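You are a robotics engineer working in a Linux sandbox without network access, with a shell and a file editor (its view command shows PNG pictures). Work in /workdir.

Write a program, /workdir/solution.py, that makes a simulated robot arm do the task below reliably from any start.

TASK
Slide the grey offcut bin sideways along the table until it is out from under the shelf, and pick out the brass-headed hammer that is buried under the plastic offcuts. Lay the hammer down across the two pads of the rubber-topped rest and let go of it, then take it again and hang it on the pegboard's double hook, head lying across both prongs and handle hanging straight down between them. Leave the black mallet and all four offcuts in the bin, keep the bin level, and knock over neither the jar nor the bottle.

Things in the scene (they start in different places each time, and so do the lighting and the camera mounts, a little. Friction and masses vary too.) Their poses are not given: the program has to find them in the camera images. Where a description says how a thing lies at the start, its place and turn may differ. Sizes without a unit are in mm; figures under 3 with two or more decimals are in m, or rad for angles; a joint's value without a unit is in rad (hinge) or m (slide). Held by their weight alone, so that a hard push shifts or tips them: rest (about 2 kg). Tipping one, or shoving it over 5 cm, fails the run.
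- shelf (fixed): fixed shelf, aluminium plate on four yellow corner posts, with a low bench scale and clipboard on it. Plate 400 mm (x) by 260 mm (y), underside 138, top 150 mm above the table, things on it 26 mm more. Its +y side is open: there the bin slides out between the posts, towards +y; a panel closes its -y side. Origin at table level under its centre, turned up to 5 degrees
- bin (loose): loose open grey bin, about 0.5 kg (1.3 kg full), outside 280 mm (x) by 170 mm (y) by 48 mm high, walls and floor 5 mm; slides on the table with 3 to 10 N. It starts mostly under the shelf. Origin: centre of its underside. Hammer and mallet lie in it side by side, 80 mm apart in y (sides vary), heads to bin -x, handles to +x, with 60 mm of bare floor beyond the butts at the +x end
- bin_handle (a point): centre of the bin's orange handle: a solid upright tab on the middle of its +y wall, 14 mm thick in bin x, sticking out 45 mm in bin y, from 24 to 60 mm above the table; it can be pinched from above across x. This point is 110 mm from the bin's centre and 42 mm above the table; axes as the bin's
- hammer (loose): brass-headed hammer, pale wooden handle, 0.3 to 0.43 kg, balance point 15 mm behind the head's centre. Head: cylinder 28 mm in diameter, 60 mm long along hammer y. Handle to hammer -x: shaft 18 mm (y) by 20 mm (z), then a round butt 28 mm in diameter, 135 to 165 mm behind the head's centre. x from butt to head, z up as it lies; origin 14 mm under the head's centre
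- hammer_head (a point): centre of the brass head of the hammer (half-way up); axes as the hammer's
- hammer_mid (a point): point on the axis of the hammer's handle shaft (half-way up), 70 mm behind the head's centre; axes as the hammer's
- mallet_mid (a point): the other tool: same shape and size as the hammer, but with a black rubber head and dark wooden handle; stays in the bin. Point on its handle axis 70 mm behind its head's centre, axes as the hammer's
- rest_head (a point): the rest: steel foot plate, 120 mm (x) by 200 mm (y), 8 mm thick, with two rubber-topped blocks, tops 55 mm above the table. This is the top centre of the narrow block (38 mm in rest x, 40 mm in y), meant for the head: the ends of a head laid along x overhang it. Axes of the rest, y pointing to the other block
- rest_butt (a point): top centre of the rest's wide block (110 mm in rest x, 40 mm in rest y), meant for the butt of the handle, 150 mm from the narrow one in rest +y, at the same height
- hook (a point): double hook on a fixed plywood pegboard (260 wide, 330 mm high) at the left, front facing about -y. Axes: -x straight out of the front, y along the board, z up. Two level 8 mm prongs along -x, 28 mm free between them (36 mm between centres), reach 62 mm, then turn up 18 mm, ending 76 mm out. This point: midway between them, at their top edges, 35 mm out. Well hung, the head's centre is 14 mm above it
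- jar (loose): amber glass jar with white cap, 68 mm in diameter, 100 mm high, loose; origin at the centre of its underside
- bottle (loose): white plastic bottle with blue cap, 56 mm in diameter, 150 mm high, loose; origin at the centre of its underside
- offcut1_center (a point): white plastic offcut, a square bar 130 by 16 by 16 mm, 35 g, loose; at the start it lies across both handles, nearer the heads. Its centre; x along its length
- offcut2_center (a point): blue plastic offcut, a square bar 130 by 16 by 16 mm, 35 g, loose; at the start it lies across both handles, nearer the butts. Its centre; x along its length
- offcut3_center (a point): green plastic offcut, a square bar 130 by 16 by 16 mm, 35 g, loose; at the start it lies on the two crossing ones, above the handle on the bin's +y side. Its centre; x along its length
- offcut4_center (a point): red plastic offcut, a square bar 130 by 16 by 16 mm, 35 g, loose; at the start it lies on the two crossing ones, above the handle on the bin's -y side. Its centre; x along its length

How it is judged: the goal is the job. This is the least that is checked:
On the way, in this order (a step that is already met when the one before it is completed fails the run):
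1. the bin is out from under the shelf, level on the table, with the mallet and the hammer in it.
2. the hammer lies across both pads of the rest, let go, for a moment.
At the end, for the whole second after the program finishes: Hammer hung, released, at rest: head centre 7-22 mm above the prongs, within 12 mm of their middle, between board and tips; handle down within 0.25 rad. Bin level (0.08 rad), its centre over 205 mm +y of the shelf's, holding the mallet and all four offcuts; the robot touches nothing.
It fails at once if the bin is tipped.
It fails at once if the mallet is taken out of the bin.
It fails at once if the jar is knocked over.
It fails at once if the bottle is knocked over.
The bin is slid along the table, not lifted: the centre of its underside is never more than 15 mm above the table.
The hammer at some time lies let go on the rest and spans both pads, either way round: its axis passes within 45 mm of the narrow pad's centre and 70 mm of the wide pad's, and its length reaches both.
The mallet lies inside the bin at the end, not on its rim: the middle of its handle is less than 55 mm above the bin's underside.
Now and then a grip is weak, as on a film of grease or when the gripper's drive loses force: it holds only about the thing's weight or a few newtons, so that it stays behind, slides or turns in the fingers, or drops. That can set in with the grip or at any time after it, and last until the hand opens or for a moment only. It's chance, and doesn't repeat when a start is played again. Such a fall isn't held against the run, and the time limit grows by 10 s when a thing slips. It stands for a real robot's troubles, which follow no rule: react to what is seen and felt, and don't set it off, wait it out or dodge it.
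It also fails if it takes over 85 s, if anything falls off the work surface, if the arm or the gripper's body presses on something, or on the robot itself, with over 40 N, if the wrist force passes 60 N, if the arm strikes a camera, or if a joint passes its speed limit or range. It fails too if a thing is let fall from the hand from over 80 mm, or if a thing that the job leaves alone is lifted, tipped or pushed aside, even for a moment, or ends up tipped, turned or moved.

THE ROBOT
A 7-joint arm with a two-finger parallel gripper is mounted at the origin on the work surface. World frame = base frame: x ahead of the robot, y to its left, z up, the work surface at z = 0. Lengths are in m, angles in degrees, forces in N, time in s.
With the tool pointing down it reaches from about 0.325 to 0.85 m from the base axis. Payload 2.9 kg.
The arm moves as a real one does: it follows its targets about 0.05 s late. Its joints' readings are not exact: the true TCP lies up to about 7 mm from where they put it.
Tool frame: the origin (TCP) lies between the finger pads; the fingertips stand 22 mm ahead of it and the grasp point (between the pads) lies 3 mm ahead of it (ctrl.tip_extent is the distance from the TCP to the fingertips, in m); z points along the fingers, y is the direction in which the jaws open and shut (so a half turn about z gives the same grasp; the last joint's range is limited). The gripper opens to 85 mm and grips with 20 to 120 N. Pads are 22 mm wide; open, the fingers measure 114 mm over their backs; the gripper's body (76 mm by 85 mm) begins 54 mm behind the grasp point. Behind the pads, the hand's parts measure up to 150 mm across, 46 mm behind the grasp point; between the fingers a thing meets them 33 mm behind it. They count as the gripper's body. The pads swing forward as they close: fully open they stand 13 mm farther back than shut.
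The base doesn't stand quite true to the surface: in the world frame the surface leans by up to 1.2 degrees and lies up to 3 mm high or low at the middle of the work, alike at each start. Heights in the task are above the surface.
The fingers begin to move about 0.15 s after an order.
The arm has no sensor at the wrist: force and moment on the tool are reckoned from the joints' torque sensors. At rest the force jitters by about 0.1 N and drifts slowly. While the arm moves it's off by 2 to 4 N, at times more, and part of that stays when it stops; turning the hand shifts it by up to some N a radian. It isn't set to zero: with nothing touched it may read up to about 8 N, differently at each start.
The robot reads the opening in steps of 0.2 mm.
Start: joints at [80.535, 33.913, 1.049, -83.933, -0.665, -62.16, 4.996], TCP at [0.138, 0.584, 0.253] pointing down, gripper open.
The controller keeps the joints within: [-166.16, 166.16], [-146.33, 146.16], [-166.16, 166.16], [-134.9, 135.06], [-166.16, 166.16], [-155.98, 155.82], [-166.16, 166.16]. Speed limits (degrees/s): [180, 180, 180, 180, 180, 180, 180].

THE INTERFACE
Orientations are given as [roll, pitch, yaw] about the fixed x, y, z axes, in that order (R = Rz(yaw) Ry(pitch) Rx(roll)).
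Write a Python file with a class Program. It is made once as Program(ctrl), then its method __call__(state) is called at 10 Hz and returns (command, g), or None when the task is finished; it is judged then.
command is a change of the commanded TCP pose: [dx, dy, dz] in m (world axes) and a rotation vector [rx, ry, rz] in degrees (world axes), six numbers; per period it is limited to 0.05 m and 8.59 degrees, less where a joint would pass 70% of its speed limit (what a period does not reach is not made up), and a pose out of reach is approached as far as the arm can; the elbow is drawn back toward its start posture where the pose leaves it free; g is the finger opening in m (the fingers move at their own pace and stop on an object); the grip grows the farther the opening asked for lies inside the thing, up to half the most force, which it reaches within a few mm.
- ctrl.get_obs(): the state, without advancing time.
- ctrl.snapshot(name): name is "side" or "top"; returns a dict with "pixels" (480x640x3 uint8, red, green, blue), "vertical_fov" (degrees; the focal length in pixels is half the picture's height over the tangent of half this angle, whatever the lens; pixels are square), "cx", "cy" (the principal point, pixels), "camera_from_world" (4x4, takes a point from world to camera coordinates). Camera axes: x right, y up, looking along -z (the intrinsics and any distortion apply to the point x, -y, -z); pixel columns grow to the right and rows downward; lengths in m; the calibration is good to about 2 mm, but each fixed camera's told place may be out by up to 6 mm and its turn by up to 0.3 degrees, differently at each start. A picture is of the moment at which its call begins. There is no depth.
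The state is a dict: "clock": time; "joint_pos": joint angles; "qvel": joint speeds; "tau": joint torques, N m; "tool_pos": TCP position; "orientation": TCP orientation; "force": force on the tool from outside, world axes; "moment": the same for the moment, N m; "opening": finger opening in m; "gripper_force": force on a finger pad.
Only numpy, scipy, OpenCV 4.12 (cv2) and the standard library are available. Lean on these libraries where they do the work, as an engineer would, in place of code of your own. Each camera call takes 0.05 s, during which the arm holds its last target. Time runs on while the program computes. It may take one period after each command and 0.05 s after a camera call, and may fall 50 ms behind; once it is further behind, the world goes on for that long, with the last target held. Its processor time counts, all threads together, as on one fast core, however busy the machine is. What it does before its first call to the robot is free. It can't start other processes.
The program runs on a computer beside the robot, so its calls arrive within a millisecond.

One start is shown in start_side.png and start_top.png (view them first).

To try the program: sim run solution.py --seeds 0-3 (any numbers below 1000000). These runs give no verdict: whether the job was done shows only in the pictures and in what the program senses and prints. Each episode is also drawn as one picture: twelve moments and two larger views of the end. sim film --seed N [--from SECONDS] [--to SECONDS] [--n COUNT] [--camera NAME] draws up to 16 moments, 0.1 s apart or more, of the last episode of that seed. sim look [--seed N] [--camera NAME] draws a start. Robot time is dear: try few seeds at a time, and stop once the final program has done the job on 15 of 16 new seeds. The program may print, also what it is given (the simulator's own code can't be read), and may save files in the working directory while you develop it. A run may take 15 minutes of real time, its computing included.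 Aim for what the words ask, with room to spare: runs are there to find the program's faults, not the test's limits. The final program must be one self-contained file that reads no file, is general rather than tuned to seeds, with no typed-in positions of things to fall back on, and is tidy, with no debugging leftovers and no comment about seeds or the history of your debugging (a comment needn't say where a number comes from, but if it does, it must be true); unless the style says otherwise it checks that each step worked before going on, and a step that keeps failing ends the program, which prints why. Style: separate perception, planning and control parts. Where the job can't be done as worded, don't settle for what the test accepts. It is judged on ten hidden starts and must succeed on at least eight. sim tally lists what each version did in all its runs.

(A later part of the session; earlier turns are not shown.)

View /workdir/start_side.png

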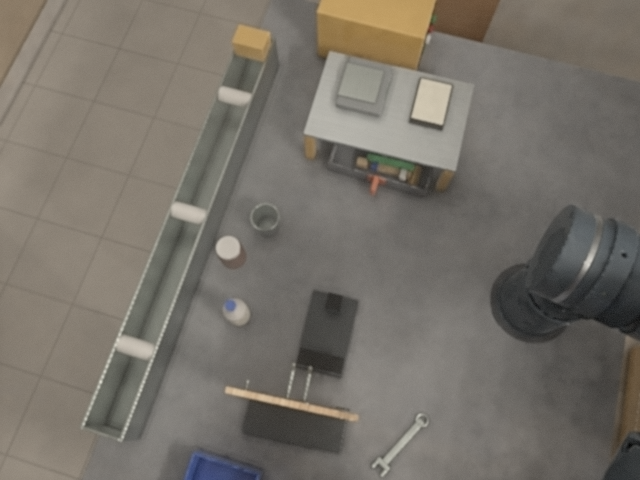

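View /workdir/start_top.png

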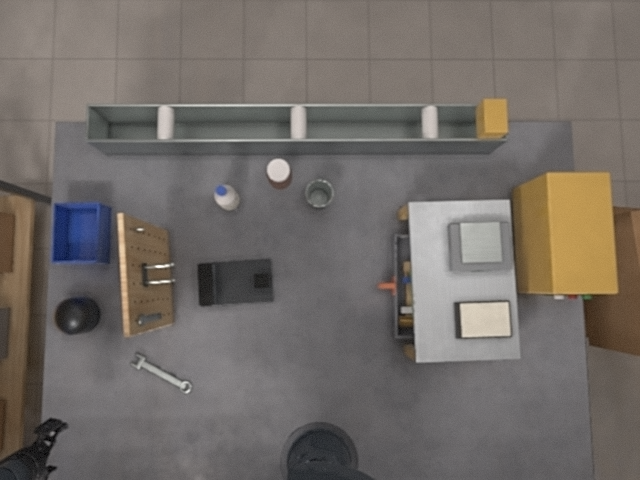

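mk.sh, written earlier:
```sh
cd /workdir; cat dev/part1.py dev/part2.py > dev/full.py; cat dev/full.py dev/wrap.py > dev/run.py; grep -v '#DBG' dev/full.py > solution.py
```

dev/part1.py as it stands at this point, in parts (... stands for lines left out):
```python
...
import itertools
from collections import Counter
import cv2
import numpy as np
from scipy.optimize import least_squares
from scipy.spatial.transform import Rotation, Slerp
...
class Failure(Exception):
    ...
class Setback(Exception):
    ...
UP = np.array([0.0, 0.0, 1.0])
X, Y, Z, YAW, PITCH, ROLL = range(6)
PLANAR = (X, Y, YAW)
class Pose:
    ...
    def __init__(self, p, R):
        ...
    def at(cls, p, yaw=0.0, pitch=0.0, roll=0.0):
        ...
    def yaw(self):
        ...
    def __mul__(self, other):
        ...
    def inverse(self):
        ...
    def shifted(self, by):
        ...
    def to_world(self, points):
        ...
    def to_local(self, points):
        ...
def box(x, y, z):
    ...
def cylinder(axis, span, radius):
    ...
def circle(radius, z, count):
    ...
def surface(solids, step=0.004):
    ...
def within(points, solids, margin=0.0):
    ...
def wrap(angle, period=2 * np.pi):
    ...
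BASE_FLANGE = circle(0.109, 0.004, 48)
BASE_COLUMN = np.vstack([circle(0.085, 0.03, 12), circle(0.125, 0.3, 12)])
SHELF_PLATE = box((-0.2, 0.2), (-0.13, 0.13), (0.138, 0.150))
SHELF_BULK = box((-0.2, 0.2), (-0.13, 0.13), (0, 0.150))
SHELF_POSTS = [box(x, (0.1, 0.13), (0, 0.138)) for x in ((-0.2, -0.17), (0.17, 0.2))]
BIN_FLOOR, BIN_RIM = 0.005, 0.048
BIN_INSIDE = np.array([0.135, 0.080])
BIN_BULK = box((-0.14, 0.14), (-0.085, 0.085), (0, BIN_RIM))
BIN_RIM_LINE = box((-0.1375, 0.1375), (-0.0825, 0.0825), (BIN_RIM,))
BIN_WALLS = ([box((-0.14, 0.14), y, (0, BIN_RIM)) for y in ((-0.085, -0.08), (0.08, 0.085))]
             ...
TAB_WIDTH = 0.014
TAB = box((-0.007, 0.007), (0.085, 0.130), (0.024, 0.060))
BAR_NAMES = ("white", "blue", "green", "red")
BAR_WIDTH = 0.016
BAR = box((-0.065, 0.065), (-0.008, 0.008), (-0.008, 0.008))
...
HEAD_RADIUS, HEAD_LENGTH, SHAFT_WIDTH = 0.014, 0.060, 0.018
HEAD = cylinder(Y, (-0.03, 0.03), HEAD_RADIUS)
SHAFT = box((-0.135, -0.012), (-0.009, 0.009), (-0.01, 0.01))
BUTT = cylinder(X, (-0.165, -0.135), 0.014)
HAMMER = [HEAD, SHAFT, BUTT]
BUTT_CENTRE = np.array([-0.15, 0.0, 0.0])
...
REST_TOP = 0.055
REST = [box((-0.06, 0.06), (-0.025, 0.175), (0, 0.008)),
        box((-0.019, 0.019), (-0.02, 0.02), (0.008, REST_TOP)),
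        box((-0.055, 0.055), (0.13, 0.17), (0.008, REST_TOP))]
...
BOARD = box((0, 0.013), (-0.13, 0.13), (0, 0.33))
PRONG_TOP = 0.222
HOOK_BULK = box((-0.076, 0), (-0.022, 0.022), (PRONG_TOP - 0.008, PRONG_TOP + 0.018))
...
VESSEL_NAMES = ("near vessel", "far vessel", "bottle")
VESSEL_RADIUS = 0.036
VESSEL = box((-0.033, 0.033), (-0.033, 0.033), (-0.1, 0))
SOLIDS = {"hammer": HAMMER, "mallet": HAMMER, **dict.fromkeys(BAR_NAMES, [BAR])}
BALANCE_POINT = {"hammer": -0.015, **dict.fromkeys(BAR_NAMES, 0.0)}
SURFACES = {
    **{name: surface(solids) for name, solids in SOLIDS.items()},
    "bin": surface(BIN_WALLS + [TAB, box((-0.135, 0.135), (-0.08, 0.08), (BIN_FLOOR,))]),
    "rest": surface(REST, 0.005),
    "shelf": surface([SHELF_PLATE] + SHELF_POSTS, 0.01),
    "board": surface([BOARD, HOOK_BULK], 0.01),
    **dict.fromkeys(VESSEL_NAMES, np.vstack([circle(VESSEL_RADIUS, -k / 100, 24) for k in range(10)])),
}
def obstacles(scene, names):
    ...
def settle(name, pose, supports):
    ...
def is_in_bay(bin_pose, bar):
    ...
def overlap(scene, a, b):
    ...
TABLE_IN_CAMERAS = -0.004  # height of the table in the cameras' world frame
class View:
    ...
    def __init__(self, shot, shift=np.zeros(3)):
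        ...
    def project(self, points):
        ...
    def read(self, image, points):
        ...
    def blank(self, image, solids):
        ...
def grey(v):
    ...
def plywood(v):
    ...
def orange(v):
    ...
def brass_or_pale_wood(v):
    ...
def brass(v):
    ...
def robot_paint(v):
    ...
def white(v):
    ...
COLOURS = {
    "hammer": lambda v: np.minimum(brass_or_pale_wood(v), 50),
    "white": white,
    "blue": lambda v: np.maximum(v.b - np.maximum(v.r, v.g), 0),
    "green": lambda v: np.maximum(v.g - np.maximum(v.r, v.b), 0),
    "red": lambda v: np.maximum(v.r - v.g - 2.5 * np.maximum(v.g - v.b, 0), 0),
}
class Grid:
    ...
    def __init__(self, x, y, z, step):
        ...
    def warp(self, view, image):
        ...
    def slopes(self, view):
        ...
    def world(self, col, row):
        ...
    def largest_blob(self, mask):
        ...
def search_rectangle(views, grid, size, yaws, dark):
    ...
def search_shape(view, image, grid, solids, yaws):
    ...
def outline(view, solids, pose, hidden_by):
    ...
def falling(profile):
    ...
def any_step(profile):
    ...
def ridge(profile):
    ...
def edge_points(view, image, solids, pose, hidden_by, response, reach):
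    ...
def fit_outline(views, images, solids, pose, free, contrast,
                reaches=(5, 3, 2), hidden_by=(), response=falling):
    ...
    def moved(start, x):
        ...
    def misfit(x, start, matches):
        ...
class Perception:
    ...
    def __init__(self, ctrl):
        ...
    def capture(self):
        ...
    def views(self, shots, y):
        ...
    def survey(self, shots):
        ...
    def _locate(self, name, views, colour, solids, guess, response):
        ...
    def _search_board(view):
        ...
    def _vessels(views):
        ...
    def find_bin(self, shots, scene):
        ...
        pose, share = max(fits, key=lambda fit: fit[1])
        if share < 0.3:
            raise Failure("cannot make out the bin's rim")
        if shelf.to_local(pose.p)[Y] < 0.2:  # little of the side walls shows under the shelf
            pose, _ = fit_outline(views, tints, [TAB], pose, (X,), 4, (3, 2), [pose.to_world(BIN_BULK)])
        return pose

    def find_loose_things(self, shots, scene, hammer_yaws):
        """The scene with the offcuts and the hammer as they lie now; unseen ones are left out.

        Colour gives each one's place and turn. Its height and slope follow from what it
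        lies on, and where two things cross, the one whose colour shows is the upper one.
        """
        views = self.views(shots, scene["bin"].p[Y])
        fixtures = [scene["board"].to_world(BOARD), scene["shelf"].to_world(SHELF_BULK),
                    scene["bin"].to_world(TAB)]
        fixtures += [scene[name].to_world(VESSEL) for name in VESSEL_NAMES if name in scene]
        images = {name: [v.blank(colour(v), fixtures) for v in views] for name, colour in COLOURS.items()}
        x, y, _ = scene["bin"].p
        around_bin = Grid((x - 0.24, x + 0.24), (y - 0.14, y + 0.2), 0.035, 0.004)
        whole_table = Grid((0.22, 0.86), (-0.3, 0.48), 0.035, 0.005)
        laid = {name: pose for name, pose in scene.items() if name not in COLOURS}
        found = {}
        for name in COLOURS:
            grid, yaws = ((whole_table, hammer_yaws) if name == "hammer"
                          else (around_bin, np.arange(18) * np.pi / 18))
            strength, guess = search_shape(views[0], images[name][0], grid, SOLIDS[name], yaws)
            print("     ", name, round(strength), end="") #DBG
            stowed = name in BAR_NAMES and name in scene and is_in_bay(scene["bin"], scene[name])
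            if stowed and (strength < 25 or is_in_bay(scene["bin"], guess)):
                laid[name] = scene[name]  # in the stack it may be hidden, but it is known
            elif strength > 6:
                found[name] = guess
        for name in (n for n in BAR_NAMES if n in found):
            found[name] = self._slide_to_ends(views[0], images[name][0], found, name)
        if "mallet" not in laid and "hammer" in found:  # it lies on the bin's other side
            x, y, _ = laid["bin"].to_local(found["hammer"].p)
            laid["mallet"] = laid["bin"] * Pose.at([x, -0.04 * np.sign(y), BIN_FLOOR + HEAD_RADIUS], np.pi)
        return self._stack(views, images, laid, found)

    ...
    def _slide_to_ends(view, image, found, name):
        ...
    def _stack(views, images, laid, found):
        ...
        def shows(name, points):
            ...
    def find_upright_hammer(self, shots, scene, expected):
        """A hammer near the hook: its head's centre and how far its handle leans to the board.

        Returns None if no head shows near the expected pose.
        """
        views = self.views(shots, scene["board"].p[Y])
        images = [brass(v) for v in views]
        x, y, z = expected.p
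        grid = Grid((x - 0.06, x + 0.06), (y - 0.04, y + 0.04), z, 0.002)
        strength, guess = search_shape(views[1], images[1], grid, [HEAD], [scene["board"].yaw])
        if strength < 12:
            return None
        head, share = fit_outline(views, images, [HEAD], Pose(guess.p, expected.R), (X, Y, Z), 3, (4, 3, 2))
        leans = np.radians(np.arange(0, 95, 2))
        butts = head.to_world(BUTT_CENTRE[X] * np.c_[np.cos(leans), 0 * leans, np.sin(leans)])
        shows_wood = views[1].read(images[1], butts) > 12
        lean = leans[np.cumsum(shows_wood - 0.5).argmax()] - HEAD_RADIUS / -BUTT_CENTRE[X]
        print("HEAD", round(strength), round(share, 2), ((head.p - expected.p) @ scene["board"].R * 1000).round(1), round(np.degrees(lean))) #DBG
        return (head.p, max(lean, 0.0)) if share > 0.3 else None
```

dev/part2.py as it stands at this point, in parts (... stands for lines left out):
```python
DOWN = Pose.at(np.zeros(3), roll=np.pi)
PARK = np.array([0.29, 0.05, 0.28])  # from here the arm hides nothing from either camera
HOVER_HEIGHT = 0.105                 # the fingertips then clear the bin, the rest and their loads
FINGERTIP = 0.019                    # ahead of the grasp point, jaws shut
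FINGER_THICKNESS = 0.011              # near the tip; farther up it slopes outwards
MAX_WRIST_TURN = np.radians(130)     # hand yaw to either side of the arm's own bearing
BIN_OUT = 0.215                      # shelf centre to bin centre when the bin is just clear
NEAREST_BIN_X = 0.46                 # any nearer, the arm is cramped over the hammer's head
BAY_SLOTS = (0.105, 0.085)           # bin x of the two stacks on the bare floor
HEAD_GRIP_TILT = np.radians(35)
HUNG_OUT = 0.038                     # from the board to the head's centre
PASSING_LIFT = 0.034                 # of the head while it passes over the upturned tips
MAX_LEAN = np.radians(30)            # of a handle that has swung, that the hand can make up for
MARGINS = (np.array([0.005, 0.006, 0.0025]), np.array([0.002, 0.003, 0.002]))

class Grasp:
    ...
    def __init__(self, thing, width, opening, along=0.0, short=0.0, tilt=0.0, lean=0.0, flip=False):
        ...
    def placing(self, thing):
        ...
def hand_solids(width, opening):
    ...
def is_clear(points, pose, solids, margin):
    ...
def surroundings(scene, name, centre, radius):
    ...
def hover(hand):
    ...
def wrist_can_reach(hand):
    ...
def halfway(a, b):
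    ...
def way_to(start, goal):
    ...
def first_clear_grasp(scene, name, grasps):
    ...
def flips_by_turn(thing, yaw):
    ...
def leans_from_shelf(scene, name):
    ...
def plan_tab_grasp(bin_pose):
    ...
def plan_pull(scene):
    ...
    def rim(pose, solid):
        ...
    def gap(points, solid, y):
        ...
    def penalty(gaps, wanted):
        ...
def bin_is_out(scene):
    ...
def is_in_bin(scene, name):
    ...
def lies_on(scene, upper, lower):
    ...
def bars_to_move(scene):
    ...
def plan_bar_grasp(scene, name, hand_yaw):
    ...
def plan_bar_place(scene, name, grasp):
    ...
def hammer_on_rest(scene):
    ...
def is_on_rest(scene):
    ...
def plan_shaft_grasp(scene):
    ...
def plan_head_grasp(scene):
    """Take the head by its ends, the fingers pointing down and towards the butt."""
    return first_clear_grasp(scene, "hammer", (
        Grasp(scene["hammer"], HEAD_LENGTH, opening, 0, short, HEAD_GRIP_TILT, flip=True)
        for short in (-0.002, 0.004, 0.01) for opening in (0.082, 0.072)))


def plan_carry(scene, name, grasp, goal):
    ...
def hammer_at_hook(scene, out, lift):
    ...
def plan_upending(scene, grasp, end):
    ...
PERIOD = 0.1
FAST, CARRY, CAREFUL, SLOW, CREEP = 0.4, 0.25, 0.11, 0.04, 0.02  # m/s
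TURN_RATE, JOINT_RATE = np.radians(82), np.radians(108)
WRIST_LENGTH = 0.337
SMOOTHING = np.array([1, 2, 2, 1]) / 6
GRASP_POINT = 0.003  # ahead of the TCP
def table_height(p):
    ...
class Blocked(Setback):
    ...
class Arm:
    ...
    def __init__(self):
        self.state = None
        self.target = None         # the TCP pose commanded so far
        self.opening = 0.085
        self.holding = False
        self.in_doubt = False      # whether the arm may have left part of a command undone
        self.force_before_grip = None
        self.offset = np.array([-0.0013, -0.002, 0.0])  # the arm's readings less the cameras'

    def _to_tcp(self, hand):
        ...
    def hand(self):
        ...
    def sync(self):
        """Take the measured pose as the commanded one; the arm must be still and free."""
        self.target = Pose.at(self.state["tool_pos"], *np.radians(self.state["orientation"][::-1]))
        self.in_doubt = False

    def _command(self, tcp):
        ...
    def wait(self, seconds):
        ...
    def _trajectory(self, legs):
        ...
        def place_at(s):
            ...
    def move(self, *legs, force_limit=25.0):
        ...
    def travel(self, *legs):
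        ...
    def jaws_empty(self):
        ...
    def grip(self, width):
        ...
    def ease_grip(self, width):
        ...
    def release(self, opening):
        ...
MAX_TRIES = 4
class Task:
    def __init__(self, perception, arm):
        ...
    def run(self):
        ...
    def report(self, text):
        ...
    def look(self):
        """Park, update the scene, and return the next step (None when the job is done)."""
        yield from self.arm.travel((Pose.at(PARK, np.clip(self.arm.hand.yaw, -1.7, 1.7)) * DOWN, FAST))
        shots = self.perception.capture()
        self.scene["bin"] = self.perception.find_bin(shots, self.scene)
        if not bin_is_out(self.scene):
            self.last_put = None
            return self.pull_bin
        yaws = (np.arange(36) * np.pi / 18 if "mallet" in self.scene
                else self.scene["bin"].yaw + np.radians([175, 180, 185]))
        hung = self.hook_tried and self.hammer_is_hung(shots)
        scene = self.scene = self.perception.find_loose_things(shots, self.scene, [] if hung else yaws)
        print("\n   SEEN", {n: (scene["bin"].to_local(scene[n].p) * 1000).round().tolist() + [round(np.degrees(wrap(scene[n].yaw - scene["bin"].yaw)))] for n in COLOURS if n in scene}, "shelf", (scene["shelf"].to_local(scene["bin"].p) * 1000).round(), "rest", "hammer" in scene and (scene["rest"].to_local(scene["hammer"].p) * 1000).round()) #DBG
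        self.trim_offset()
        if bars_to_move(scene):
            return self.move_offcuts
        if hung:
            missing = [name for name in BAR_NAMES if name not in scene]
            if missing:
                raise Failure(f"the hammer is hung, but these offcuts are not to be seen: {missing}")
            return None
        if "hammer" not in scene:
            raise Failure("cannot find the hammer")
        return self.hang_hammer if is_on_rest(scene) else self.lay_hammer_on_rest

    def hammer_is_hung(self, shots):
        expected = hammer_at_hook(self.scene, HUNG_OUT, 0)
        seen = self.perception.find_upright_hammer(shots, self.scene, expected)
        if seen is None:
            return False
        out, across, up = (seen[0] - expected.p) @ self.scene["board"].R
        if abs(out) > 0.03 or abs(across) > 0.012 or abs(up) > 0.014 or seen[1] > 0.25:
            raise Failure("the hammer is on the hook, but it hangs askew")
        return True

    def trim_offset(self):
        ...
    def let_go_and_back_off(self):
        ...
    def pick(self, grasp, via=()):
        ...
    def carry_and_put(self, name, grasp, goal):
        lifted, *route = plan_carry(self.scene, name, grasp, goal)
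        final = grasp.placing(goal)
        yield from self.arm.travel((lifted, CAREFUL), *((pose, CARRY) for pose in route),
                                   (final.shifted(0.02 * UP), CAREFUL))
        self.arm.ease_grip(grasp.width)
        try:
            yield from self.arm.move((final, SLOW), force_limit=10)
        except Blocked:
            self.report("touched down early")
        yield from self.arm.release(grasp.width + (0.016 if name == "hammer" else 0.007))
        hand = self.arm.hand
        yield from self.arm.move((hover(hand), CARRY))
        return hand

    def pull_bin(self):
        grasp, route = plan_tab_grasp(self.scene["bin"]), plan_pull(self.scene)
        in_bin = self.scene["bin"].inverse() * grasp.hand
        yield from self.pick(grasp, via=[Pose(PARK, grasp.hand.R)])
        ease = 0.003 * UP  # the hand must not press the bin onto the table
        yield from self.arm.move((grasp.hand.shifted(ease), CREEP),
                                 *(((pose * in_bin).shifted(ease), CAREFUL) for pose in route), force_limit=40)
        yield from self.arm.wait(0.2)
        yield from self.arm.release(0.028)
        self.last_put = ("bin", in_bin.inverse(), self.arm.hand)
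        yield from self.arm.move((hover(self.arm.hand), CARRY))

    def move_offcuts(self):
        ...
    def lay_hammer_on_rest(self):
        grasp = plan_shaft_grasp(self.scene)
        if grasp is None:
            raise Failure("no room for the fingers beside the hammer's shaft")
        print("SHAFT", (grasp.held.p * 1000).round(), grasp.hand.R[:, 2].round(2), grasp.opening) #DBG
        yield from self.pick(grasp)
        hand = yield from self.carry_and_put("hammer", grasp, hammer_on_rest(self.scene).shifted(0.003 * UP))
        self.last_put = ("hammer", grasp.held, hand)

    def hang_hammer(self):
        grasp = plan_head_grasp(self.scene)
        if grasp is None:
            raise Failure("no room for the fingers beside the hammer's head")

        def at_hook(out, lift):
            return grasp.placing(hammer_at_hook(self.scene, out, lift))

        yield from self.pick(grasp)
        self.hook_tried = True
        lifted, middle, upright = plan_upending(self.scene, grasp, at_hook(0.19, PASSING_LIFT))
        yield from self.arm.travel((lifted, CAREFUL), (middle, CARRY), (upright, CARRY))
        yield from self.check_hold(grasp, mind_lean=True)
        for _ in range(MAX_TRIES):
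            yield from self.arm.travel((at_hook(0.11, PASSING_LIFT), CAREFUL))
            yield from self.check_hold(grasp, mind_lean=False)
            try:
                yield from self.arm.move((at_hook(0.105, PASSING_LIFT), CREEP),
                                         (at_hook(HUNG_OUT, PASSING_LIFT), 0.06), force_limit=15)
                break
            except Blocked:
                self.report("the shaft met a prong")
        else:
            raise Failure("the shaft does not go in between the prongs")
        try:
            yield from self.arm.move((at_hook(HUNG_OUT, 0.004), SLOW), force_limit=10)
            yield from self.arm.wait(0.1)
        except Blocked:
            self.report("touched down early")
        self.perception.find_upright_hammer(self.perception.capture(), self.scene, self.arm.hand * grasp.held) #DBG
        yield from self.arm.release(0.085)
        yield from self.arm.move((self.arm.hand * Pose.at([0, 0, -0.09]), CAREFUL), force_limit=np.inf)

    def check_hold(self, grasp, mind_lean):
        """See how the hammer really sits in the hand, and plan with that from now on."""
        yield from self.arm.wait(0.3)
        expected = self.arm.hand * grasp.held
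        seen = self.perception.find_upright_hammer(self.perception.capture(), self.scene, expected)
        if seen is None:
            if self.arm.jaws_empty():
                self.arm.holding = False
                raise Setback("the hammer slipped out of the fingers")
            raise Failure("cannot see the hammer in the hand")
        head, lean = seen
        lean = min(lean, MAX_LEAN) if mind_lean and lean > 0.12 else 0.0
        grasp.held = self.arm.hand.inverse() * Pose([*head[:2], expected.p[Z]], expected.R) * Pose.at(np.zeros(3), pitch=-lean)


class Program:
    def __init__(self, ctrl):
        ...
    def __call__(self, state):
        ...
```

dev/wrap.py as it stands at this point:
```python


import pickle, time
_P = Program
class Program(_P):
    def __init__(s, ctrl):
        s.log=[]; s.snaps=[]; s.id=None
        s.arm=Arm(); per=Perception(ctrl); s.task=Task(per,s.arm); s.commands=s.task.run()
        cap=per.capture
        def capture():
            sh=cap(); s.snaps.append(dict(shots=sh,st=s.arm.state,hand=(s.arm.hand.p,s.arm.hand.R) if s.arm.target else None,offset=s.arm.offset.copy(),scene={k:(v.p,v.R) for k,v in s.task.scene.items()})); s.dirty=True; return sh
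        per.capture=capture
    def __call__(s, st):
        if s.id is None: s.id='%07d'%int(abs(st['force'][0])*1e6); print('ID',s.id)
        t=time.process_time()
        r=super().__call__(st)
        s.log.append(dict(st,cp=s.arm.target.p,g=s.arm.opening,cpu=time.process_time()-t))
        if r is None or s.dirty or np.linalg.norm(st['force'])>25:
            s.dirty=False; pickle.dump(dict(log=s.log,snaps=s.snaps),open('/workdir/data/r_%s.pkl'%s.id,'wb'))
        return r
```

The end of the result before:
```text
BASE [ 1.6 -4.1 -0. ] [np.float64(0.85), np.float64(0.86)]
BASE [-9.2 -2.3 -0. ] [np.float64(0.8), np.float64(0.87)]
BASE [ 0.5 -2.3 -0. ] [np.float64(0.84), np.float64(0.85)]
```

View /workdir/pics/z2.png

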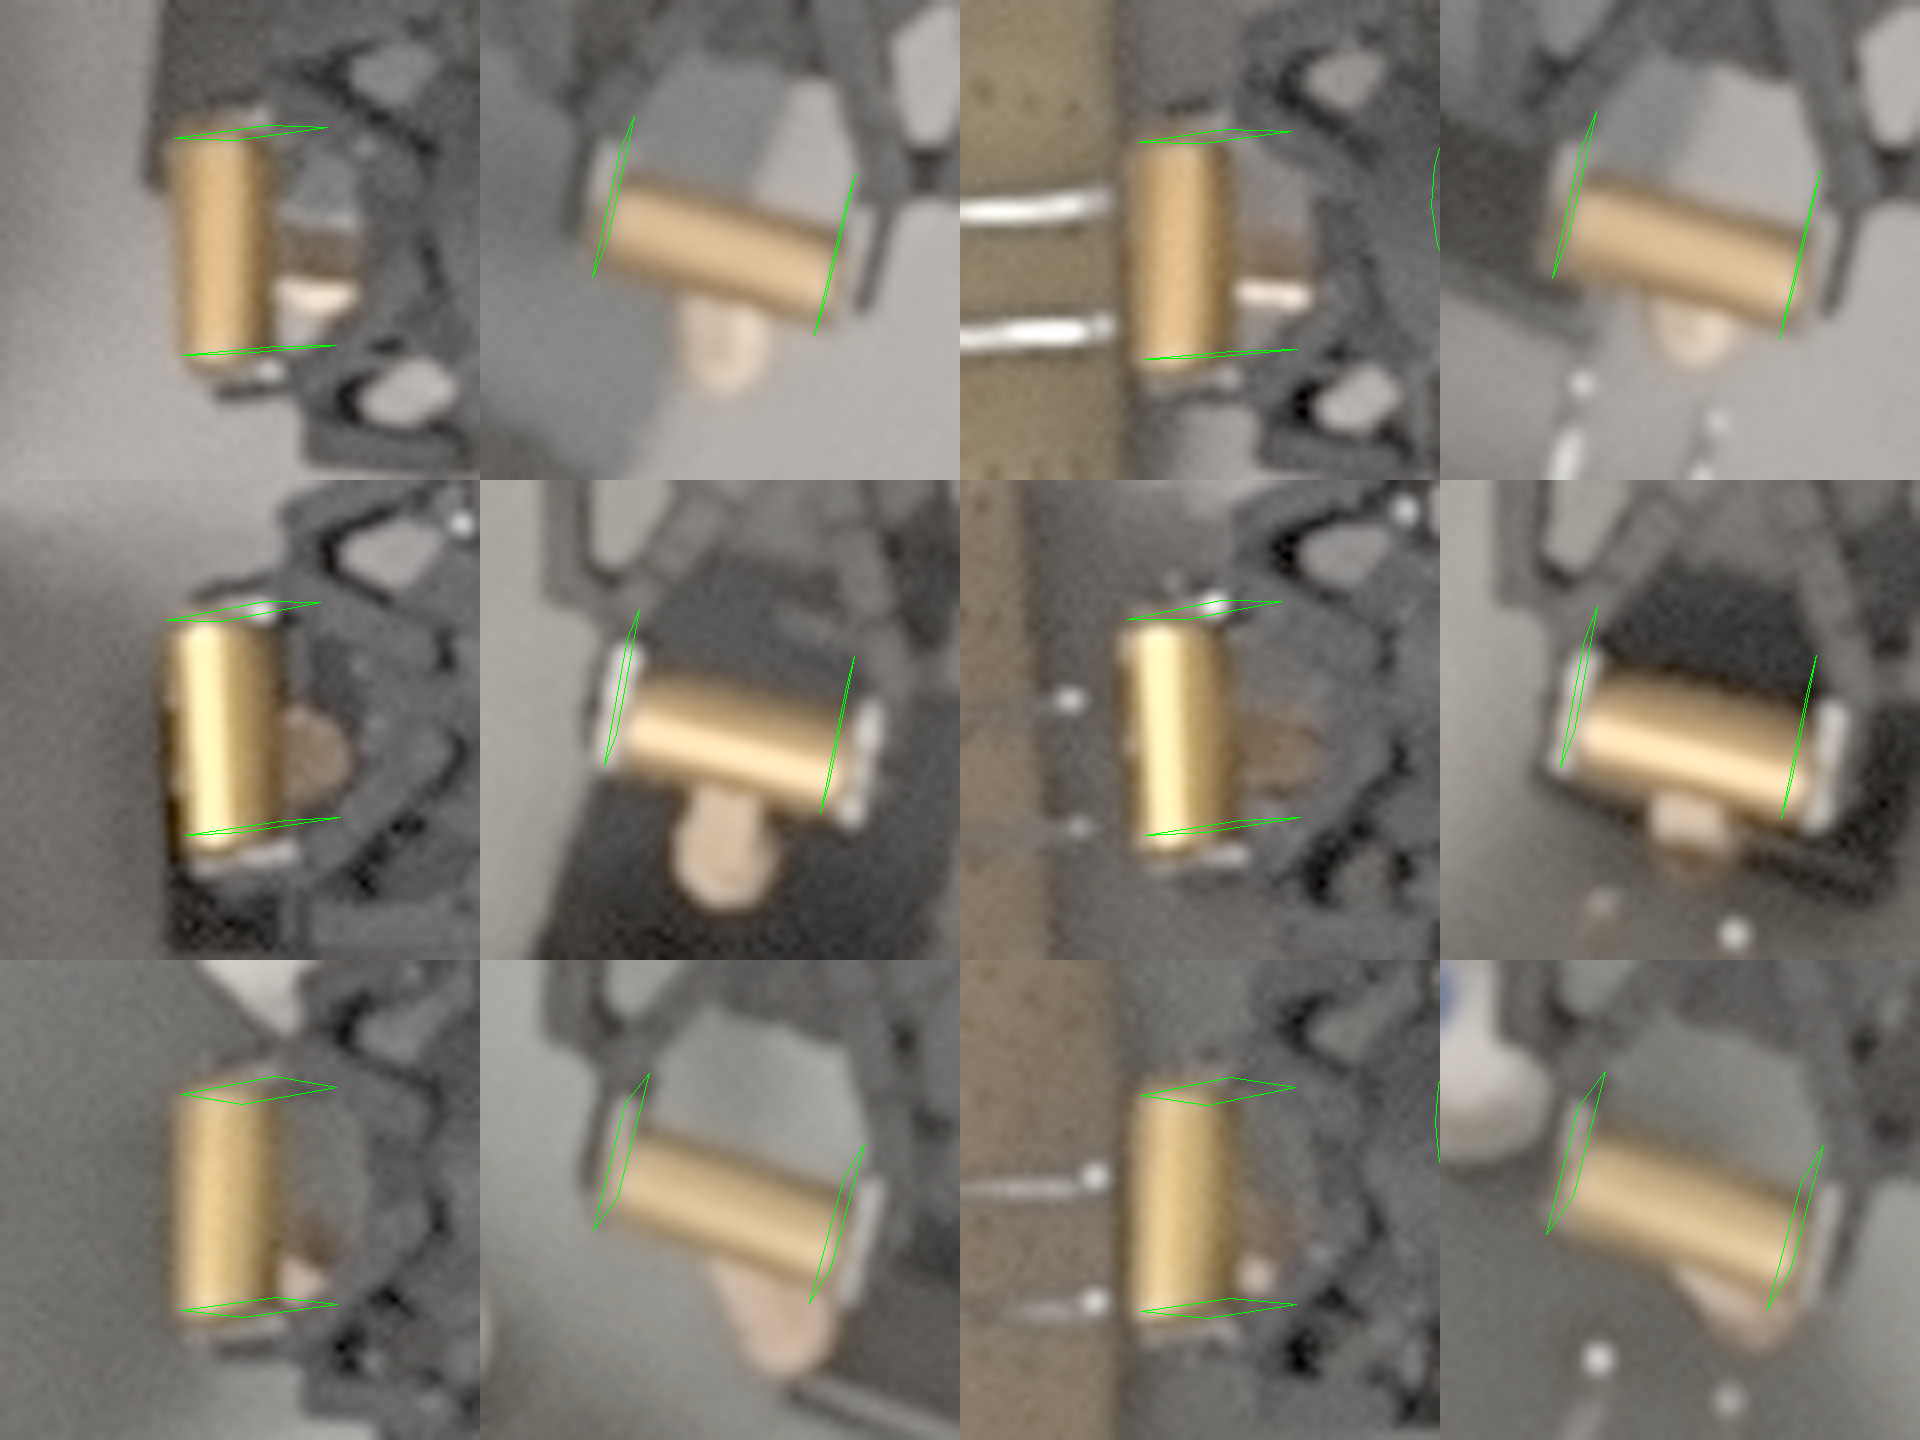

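```bash
cd /workdir; python3 - <<'E'
s=open('dev/part1.py').read()
s=s.replace('''        shows_wood = views[1].read(images[1], butts) > 12
''','''        left, middle, right = (views[1].read(images[1], butts + side * head.R[:, Y])
                               for side in (-0.024, 0, 0.024))
        shows_wood = middle > np.minimum(left, right) + 7
        shows_wood |= np.linalg.norm(views[1].project(butts) - views[1].project(head.p), axis=1) < 8
''')
s=s.replace("elif strength > 6:","elif strength > 4:")
s=s.replace('''def find_loose_things(self, shots, scene, hammer_yaws):''','''def find_loose_things(self, shots, scene, seek_hammer):''')
s=s.replace('''        whole_table = Grid((0.22, 0.86), (-0.3, 0.48), 0.035, 0.005)
''','''        searches = dict.fromkeys(BAR_NAMES, (around_bin, np.arange(18) * np.pi / 18))
        if "mallet" not in scene:  # the first look into the bin: nothing has been touched yet
            searches = {"hammer": (around_bin, scene["bin"].yaw + np.radians([175, 180, 185])), **searches}
        elif seek_hammer:
            whole_table = Grid((0.22, 0.86), (-0.3, 0.48), 0.035, 0.005)
            searches = {"hammer": (whole_table, np.arange(36) * np.pi / 18), **searches}
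''')
s=s.replace('''        for name in COLOURS:
            grid, yaws = ((whole_table, hammer_yaws) if name == "hammer"
                          else (around_bin, np.arange(18) * np.pi / 18))
''','''        for name, (grid, yaws) in searches.items():
''').replace("elif strength > 4:","elif strength > 3:")
open('dev/part1.py','w').write(s)
s=open('dev/part2.py').read()
s=s.replace('''        yaws = (np.arange(36) * np.pi / 18 if "mallet" in self.scene
                else self.scene["bin"].yaw + np.radians([175, 180, 185]))
''','').replace("[] if hung else yaws","not hung")
s=s.replace(" or abs(up) > 0.014 or seen[1] > 0.25:"," or abs(up) > 0.02:")
s=s.replace("(0.105, 0.085)","(0.106, 0.087)")
s=s.replace("HEAD_LENGTH, opening, 0, short,","HEAD_LENGTH, opening, 0.003, short,").replace("for short in (-0.002, 0.004, 0.01)","for short in (-0.005, 0.002, 0.008)")
a=s.index("    @property\n    def hand"); b=s.index("        self.in_doubt = False\n\n")
s=s[:a]+'''    def _to_hand(self, tcp):
        p = tcp.p + GRASP_POINT * tcp.R[:, Z] - self.offset
        return Pose(p - table_height(p) * UP, tcp.R)

    def _measured_tcp(self):
        return Pose.at(self.state["tool_pos"], *np.radians(self.state["orientation"][::-1]))

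    @property
    def hand(self):
        """Where the hand has been told to be."""
        return self._to_hand(self.target)

    @property
    def measured_hand(self):
        return self._to_hand(self._measured_tcp())

    def sync(self):
        """Take the measured pose as the commanded one; the arm must be still and free."""
        self.target = self._measured_tcp()
'''+s[b:]
s=s.replace('''        yield from self.arm.release(grasp.width + (0.016 if name == "hammer" else 0.007))
        hand = self.arm.hand
        yield from self.arm.move((hover(hand), CARRY))
        return hand
''','''        yield from self.arm.release(grasp.width + (0.016 if name == "hammer" else 0.007))
        if name == "hammer":
            self.last_put = (name, grasp.held, self.arm.measured_hand)
        yield from self.arm.move((hover(self.arm.hand), CARRY))
''')
s=s.replace('''        hand = yield from self.carry_and_put("hammer", grasp, hammer_on_rest(self.scene).shifted(0.003 * UP))
        self.last_put = ("hammer", grasp.held, hand)
''','''        yield from self.carry_and_put("hammer", grasp, hammer_on_rest(self.scene).shifted(0.003 * UP))
''')
s=s.replace('in_bin.inverse(), self.arm.hand)','in_bin.inverse(), self.arm.measured_hand)')
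s=s.replace('''        expected = self.arm.hand * grasp.held
        seen''','''        hand = self.arm.measured_hand
        expected = hand * grasp.held
        seen''')
s=s.replace('''        grasp.held = self.arm.hand.inverse() * Pose([*head[:2], expected.p[Z]], expected.R) * Pose.at(np.zeros(3), pitch=-lean)
''','''        hammer = Pose([*head[:2], expected.p[Z]], expected.R) * Pose.at(np.zeros(3), pitch=-lean)
        grasp.held = hand.inverse() * hammer
''')
s=s.replace("self.scene, self.arm.hand * grasp.held) #DBG","self.scene, hammer_at_hook(self.scene, HUNG_OUT, 0)) #DBG")
open('dev/part2.py','w').write(s)
s=open('dev/wrap.py').read()
s=s.replace("        r=super().__call__(st)\n","""        r=super().__call__(st) if not s.post else None
        if r is None and s.task.hook_tried and len(s.post)<8:
            s.post.append(s.task.perception.ctrl.snapshot('top')); s.snaps[-1]['post']=s.post; return np.zeros(6),s.arm.opening
""").replace("s.id=None","s.id=None; s.post=[]")
open('dev/wrap.py','w').write(s)
E
sh dev/mk.sh; sim run dev/run.py --seeds 4-9 > out.txt; grep -v -e BAR -e 'hammer [0-9]* *white' -e BASE out.txt | cut -c1-260
```

```text
seed 4: ran (66.55 s, 0.65 s of it while the program computed)
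  peaks (forces smoothed over 0.04 s; joint_speed as a share of its limit): {'wrist_N': 20.66, 'joint_speed': 0.55}
  printed:
    ID 3582838
      0.8 s  pull bin
      5.9 s  setback: the load slipped out of the fingers
      8.3 s  pull bin
       SEEN {'hammer': [-93.0, 39.0, 19.0, -180], 'white': [-61.0, -6.0, 37.0, 91], 'blue': [24.0, 2.0, 37.0, 90], 'green': [-19.0, 39.0, 53.0, 178], 'red': [-24.0, -40.0, 53.0, 6]} shelf [-15. 253.   0.] rest [ -41. -102.   19.]
    TRIM bin [ 0.9 -1.8  3.9] [-1.3 -2.   0. ]
     15.9 s  move offcuts
       SEEN {'hammer': [-93.0, 40.0, 19.0, -179], 'white': [106.0, -0.0, 45.0, 90], 'blue': [106.0, -0.0, 61.0, 90], 'green': [106.0, -0.0, 13.0, 90], 'red': [106.0, -0.0, 29.0, 90]} shelf [-15. 253.   0.] rest [ -41. -101.   19.]
     42.0 s  lay hammer on rest
    SHAFT [-36.  -0.  10.] [ 0.  0. -1.] 0.042
       SEEN {'hammer': [-58.0, 146.0, 69.0, -84], 'white': [106.0, 0.0, 45.0, 90], 'blue': [106.0, 0.0, 61.0, 90], 'green': [106.0, 0.0, 13.0, 90], 'red': [106.0, 0.0, 29.0, 90]} shelf [-15. 253.   0.] rest [ 5.  1. 69.]
    TRIM hammer [-2.4 -1.   4.2] [-0.2 -2.1  0. ]
     50.5 s  hang hammer
    HEAD 18 0.71 [2.6 0.2 0.2] 1
    HEAD 18 0.71 [-0.1  0.3  1.9] 1
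    HEAD 19 0.66 [ 0.8 -0.8 10.6] 1
    HEAD 20 0.82 [-0.6 -0.3 -3.5] 1
          white 21      blue 32      green 1      red 2
       SEEN {'white': [106.0, 0.0, 45.0, 90], 'blue': [106.0, 0.0, 61.0, 90], 'green': [106.0, 0.0, 13.0, 90], 'red': [106.0, 0.0, 29.0, 90]} shelf [-15. 253.   0.] rest False
     63.9 s  done: the hammer hangs on the hook and the offcuts are in the bin
seed 5: ran (60.58 s, 0.58 s of it while the program computed)
  peaks (forces smoothed over 0.04 s; joint_speed as a share of its limit): {'wrist_N': 22.69, 'joint_speed': 0.44}
  printed:
    ID 0134097
      0.8 s  pull bin
       SEEN {'hammer': [-93.0, -39.0, 19.0, 179], 'white': [-63.0, 3.0, 37.0, 90], 'blue': [19.0, 5.0, 37.0, 91], 'green': [-14.0, 36.0, 53.0, 5], 'red': [-29.0, -39.0, 53.0, 0]} shelf [-24. 276.   0.] rest [-153. -206.   19.]
    TRIM bin [1.  0.3 3. ] [-1.3 -2.   0. ]
      9.4 s  move offcuts
       SEEN {'hammer': [-93.0, -38.0, 19.0, 179], 'white': [106.0, 0.0, 45.0, 90], 'blue': [106.0, 0.0, 61.0, 90], 'green': [106.0, 0.0, 29.0, 90], 'red': [106.0, 0.0, 13.0, 90]} shelf [-24. 276.   0.] rest [-153. -206.   19.]
     35.6 s  lay hammer on rest
    SHAFT [-36.  -0.  10.] [ 0.  0. -1.] 0.042
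       SEEN {'hammer': [39.0, 183.0, 69.0, -83], 'white': [106.0, 0.0, 45.0, 90], 'blue': [106.0, 0.0, 61.0, 90], 'green': [106.0, 0.0, 29.0, 90], 'red': [106.0, 0.0, 13.0, 90]} shelf [-24. 276.   0.] rest [ 4. -1. 69.]
    TRIM hammer [-2.1  1.2  4.5] [-0.3 -2.   0. ]
     44.4 s  hang hammer
    HEAD 19 0.67 [ 6.1  0.6 20.1] 3
    HEAD 19 0.82 [-0.5  0.1 19.3] 3
    HEAD 20 0.61 [ 1.2 -1.2 15.5] 1
    HEAD 20 0.73 [-1.1 -1.   8.9] 1
          white 11      blue 34      green 0      red 0
       SEEN {'white': [106.0, 0.0, 45.0, 90], 'blue': [106.0, 0.0, 61.0, 90], 'green': [106.0, 0.0, 29.0, 90], 'red': [106.0, 0.0, 13.0, 90]} shelf [-24. 276.   0.] rest False
     57.9 s  done: the hammer hangs on the hook and the offcuts are in the bin
seed 6: ran (66.39 s, 0.69 s of it while the program computed)
  peaks (forces smoothed over 0.04 s; joint_speed as a share of its limit): {'wrist_N': 12.3, 'joint_speed': 0.56}
  printed:
    ID 0407036
      0.8 s  pull bin
       SEEN {'hammer': [-96.0, -38.0, 19.0, -177], 'white': [-65.0, 4.0, 37.0, 91], 'blue': [17.0, -6.0, 37.0, 93], 'green': [-22.0, 35.0, 53.0, 176], 'red': [-20.0, -39.0, 53.0, -1]} shelf [ 16. 276.   0.] rest [-178. -236.   19.]
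    TRIM bin [0.6 0.9 3.4] [-1.3 -2.   0. ]
      9.4 s  move offcuts
     32.0 s  setback: the load slipped out of the fingers
       SEEN {'hammer': [-95.0, -38.0, 19.0, -177], 'white': [105.0, -0.0, 29.0, 90], 'blue': [16.0, -5.0, 37.0, 93], 'green': [86.0, -0.0, 13.0, 90], 'red': [105.0, -0.0, 13.0, -90]} shelf [ 17. 276.   0.] rest [-176. -237.   19.]
     34.1 s  move offcuts
       SEEN {'hammer': [-95.0, -38.0, 19.0, -178], 'white': [105.0, -0.0, 29.0, 90], 'blue': [106.0, 0.0, 45.0, 90], 'green': [86.0, -0.0, 13.0, 90], 'red': [105.0, -0.0, 13.0, -90]} shelf [ 17. 276.   0.] rest [-176. -236.   19.]
     41.3 s  lay hammer on rest
    SHAFT [-36.  -0.  10.] [-0.  0. -1.] 0.042
       SEEN {'hammer': [50.0, 218.0, 69.0, -82], 'white': [105.0, -0.0, 29.0, 90], 'blue': [106.0, -0.0, 45.0, 90], 'green': [86.0, -0.0, 13.0, 90], 'red': [105.0, -0.0, 13.0, -90]} shelf [ 17. 276.   0.] rest [ 3. -4. 69.]
    TRIM hammer [-1.5  3.7  4.4] [-0.7 -2.   0. ]
     50.4 s  hang hammer
    HEAD 20 0.57 [6.8 2.  9.4] 3
    HEAD 20 0.53 [ 0.1  0.1 18.1] 3
    HEAD 21 0.48 [ 1.7 -0.7 15.3] 1
    HEAD 22 0.64 [ 0.4 -3.1  1.3] -1
          white 9      blue 30      green 19      red 1
       SEEN {'white': [105.0, -0.0, 29.0, 90], 'blue': [106.0, 0.0, 45.0, 90], 'green': [86.0, -0.0, 13.0, 90], 'red': [105.0, -0.0, 13.0, -90]} shelf [ 17. 276.   0.] rest False
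     63.7 s  done: the hammer hangs on the hook and the offcuts are in the bin
seed 7: ran (65.73 s, 0.72 s of it while the program computed)
  peaks (forces smoothed over 0.04 s; joint_speed as a share of its limit): {'wrist_N': 11.55, 'joint_speed': 0.61}
  printed:
    ID 0684270
      0.8 s  pull bin
       SEEN {'hammer': [-95.0, 39.0, 19.0, 179], 'white': [-63.0, 2.0, 37.0, 89], 'blue': [17.0, 1.0, 37.0, 87], 'green': [-21.0, 39.0, 53.0, 2], 'red': [-21.0, -41.0, 53.0, 173]} shelf [-78. 275.   0.] rest [ -39. -126.   19.]
    TRIM bin [ 0.2 -0.3  4.8] [-1.3 -2.   0. ]
      9.8 s  move offcuts
       SEEN {'hammer': [-93.0, 40.0, 19.0, 179], 'white': [105.0, -0.0, 45.0, 90], 'blue': [105.0, -0.0, 61.0, 90], 'green': [105.0, -0.0, 13.0, 90], 'red': [105.0, -0.0, 29.0, 90]} shelf [-77. 275.   0.] rest [ -37. -125.   19.]
     35.9 s  lay hammer on rest
    SHAFT [-36.  -0.  10.] [ 0.  0. -1.] 0.042
     39.9 s  setback: the load slipped out of the fingers
       SEEN {'hammer': [-94.0, 41.0, 19.0, 179], 'white': [105.0, -0.0, 45.0, 90], 'blue': [105.0, -0.0, 61.0, 90], 'green': [105.0, -0.0, 13.0, 90], 'red': [105.0, -0.0, 29.0, 90]} shelf [-77. 275.   0.] rest [ -38. -123.   19.]
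     41.9 s  lay hammer on rest
    SHAFT [-36.  -0.  10.] [ 0.  0. -1.] 0.042
       SEEN {'hammer': [-55.0, 166.0, 69.0, -88], 'white': [105.0, -0.0, 45.0, 90], 'blue': [105.0, -0.0, 61.0, 90], 'green': [105.0, -0.0, 13.0, 90], 'red': [105.0, -0.0, 29.0, 90]} shelf [-78. 275.   0.] rest [ 3.  1. 69.]
    TRIM hammer [-0.5  0.1  4.2] [-1.1 -2.   0. ]
     49.9 s  hang hammer
    HEAD 19 0.83 [ 6.1  0.2 16.2] 3
    HEAD 19 0.7 [-0.9  0.6  9.5] 3
    HEAD 21 0.62 [ 2.2 -0.8 15.1] -1
    HEAD 21 0.58 [-0.3  0.7  3.6] 1
          white 15      blue 35      green 1      red 0
       SEEN {'white': [105.0, -0.0, 45.0, 90], 'blue': [105.0, -0.0, 61.0, 90], 'green': [105.0, -0.0, 13.0, 90], 'red': [105.0, -0.0, 29.0, 90]} shelf [-77. 275.   0.] rest False
     63.0 s  done: the hammer hangs on the hook and the offcuts are in the bin
seed 8: ran (60.24 s, 0.54 s of it while the program computed)
  peaks (forces smoothed over 0.04 s; joint_speed as a share of its limit): {'wrist_N': 26.83, 'joint_speed': 0.59}
  printed:
    ID 0355776
      0.9 s  pull bin
       SEEN {'hammer': [-96.0, -43.0, 19.0, 179], 'white': [-63.0, 0.0, 37.0, 92], 'blue': [18.0, -3.0, 37.0, 87], 'green': [-26.0, 38.0, 53.0, 2], 'red': [-19.0, -40.0, 53.0, -5]} shelf [ 16. 275.   0.] rest [ -36. -215.   19.]
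    TRIM bin [ 0.8 -0.4  4.1] [-1.3 -2.   0. ]
      9.5 s  move offcuts
       SEEN {'hammer': [-95.0, -43.0, 19.0, 179], 'white': [106.0, 0.0, 45.0, 90], 'blue': [106.0, 0.0, 61.0, 90], 'green': [106.0, 0.0, 29.0, 90], 'red': [106.0, 0.0, 13.0, -90]} shelf [ 16. 275.   0.] rest [ -34. -214.   19.]
     35.8 s  lay hammer on rest
    SHAFT [-36.  -0.  10.] [-0.  0. -1.] 0.036
       SEEN {'hammer': [-45.0, 168.0, 69.0, -94], 'white': [106.0, 0.0, 45.0, 90], 'blue': [106.0, 0.0, 61.0, 90], 'green': [106.0, 0.0, 29.0, 90], 'red': [106.0, 0.0, 13.0, -90]} shelf [ 16. 275.   0.] rest [ 4. -1. 69.]
    TRIM hammer [-1.3  1.1  4. ] [-0.5 -2.   0. ]
     44.4 s  hang hammer
    HEAD 18 0.7 [ 2.6 -2.1  0.8] 1
    HEAD 18 0.7 [1.1 0.7 4.3] 1
    HEAD 19 0.77 [ 1.3 -1.1 13. ] -1
    HEAD 19 0.81 [-0.6  0.1 -0.5] 1
          white 17      blue 28      green 0      red 3
       SEEN {'white': [106.0, 0.0, 45.0, 90], 'blue': [106.0, 0.0, 61.0, 90], 'green': [106.0, 0.0, 29.0, 90], 'red': [106.0, 0.0, 13.0, -90]} shelf [ 16. 275.   0.] rest False
     57.6 s  done: the hammer hangs on the hook and the offcuts are in the bin
seed 9: ran (59.83 s, 0.53 s of it while the program computed)
  peaks (forces smoothed over 0.04 s; joint_speed as a share of its limit): {'wrist_N': 27.88, 'joint_speed': 0.55}
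  printed:
    ID 0864700
      0.8 s  pull bin
       SEEN {'hammer': [-96.0, -42.0, 19.0, 178], 'white': [-63.0, -4.0, 37.0, 89], 'blue': [22.0, 8.0, 37.0, 93], 'green': [-14.0, 40.0, 53.0, 5], 'red': [-23.0, -44.0, 53.0, 0]} shelf [-41. 276.   0.] rest [-140. -206.   19.]
    TRIM bin [ 1.9 -2.3  5.4] [-1.3 -2.   0. ]
      9.2 s  move offcuts
       SEEN {'hammer': [-96.0, -43.0, 19.0, 178], 'white': [105.0, 0.0, 45.0, 90], 'blue': [105.0, 0.0, 61.0, 90], 'green': [105.0, 0.0, 29.0, 90], 'red': [105.0, 0.0, 13.0, -90]} shelf [-41. 276.   0.] rest [-139. -207.   19.]
     35.3 s  lay hammer on rest
    SHAFT [-36.  -0.  10.] [ 0.  0. -1.] 0.036
       SEEN {'hammer': [72.0, 146.0, 69.0, -97], 'white': [105.0, 0.0, 45.0, 90], 'blue': [105.0, 0.0, 61.0, 90], 'green': [105.0, 0.0, 29.0, 90], 'red': [105.0, 0.0, 13.0, -90]} shelf [-41. 276.   0.] rest [ 5.  1. 69.]
    TRIM hammer [-2.8  0.1  4.3] [ 0.5 -1.9  0. ]
     43.9 s  hang hammer
    HEAD 17 0.84 [ 4.4  1.  11.2] 3
    HEAD 18 0.85 [ 0.3  0.6 12.2] 1
    HEAD 17 0.76 [ 0.7 -1.6 16.7] -1
    HEAD 16 0.76 [-0.9  0.8  2. ] 1
          white 8      blue 31      green 0      red 1
       SEEN {'white': [105.0, 0.0, 45.0, 90], 'blue': [105.0, 0.0, 61.0, 90], 'green': [105.0, 0.0, 29.0, 90], 'red': [105.0, 0.0, 13.0, -90]} shelf [-41. 276.   0.] rest False
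     57.2 s  done: the hammer hangs on the hook and the offcuts are in the bin
seed 4 drawn, picture: /workdir/pics/film_39_4.png
seed 5 drawn, picture: /workdir/pics/film_39_5.png
seed 6 drawn, picture: /workdir/pics/film_39_6.png
seed 7 drawn, picture: /workdir/pics/film_39_7.png
seed 8 drawn, picture: /workdir/pics/film_39_8.png
seed 9 drawn, picture: /workdir/pics/film_39_9.png
6 run
```

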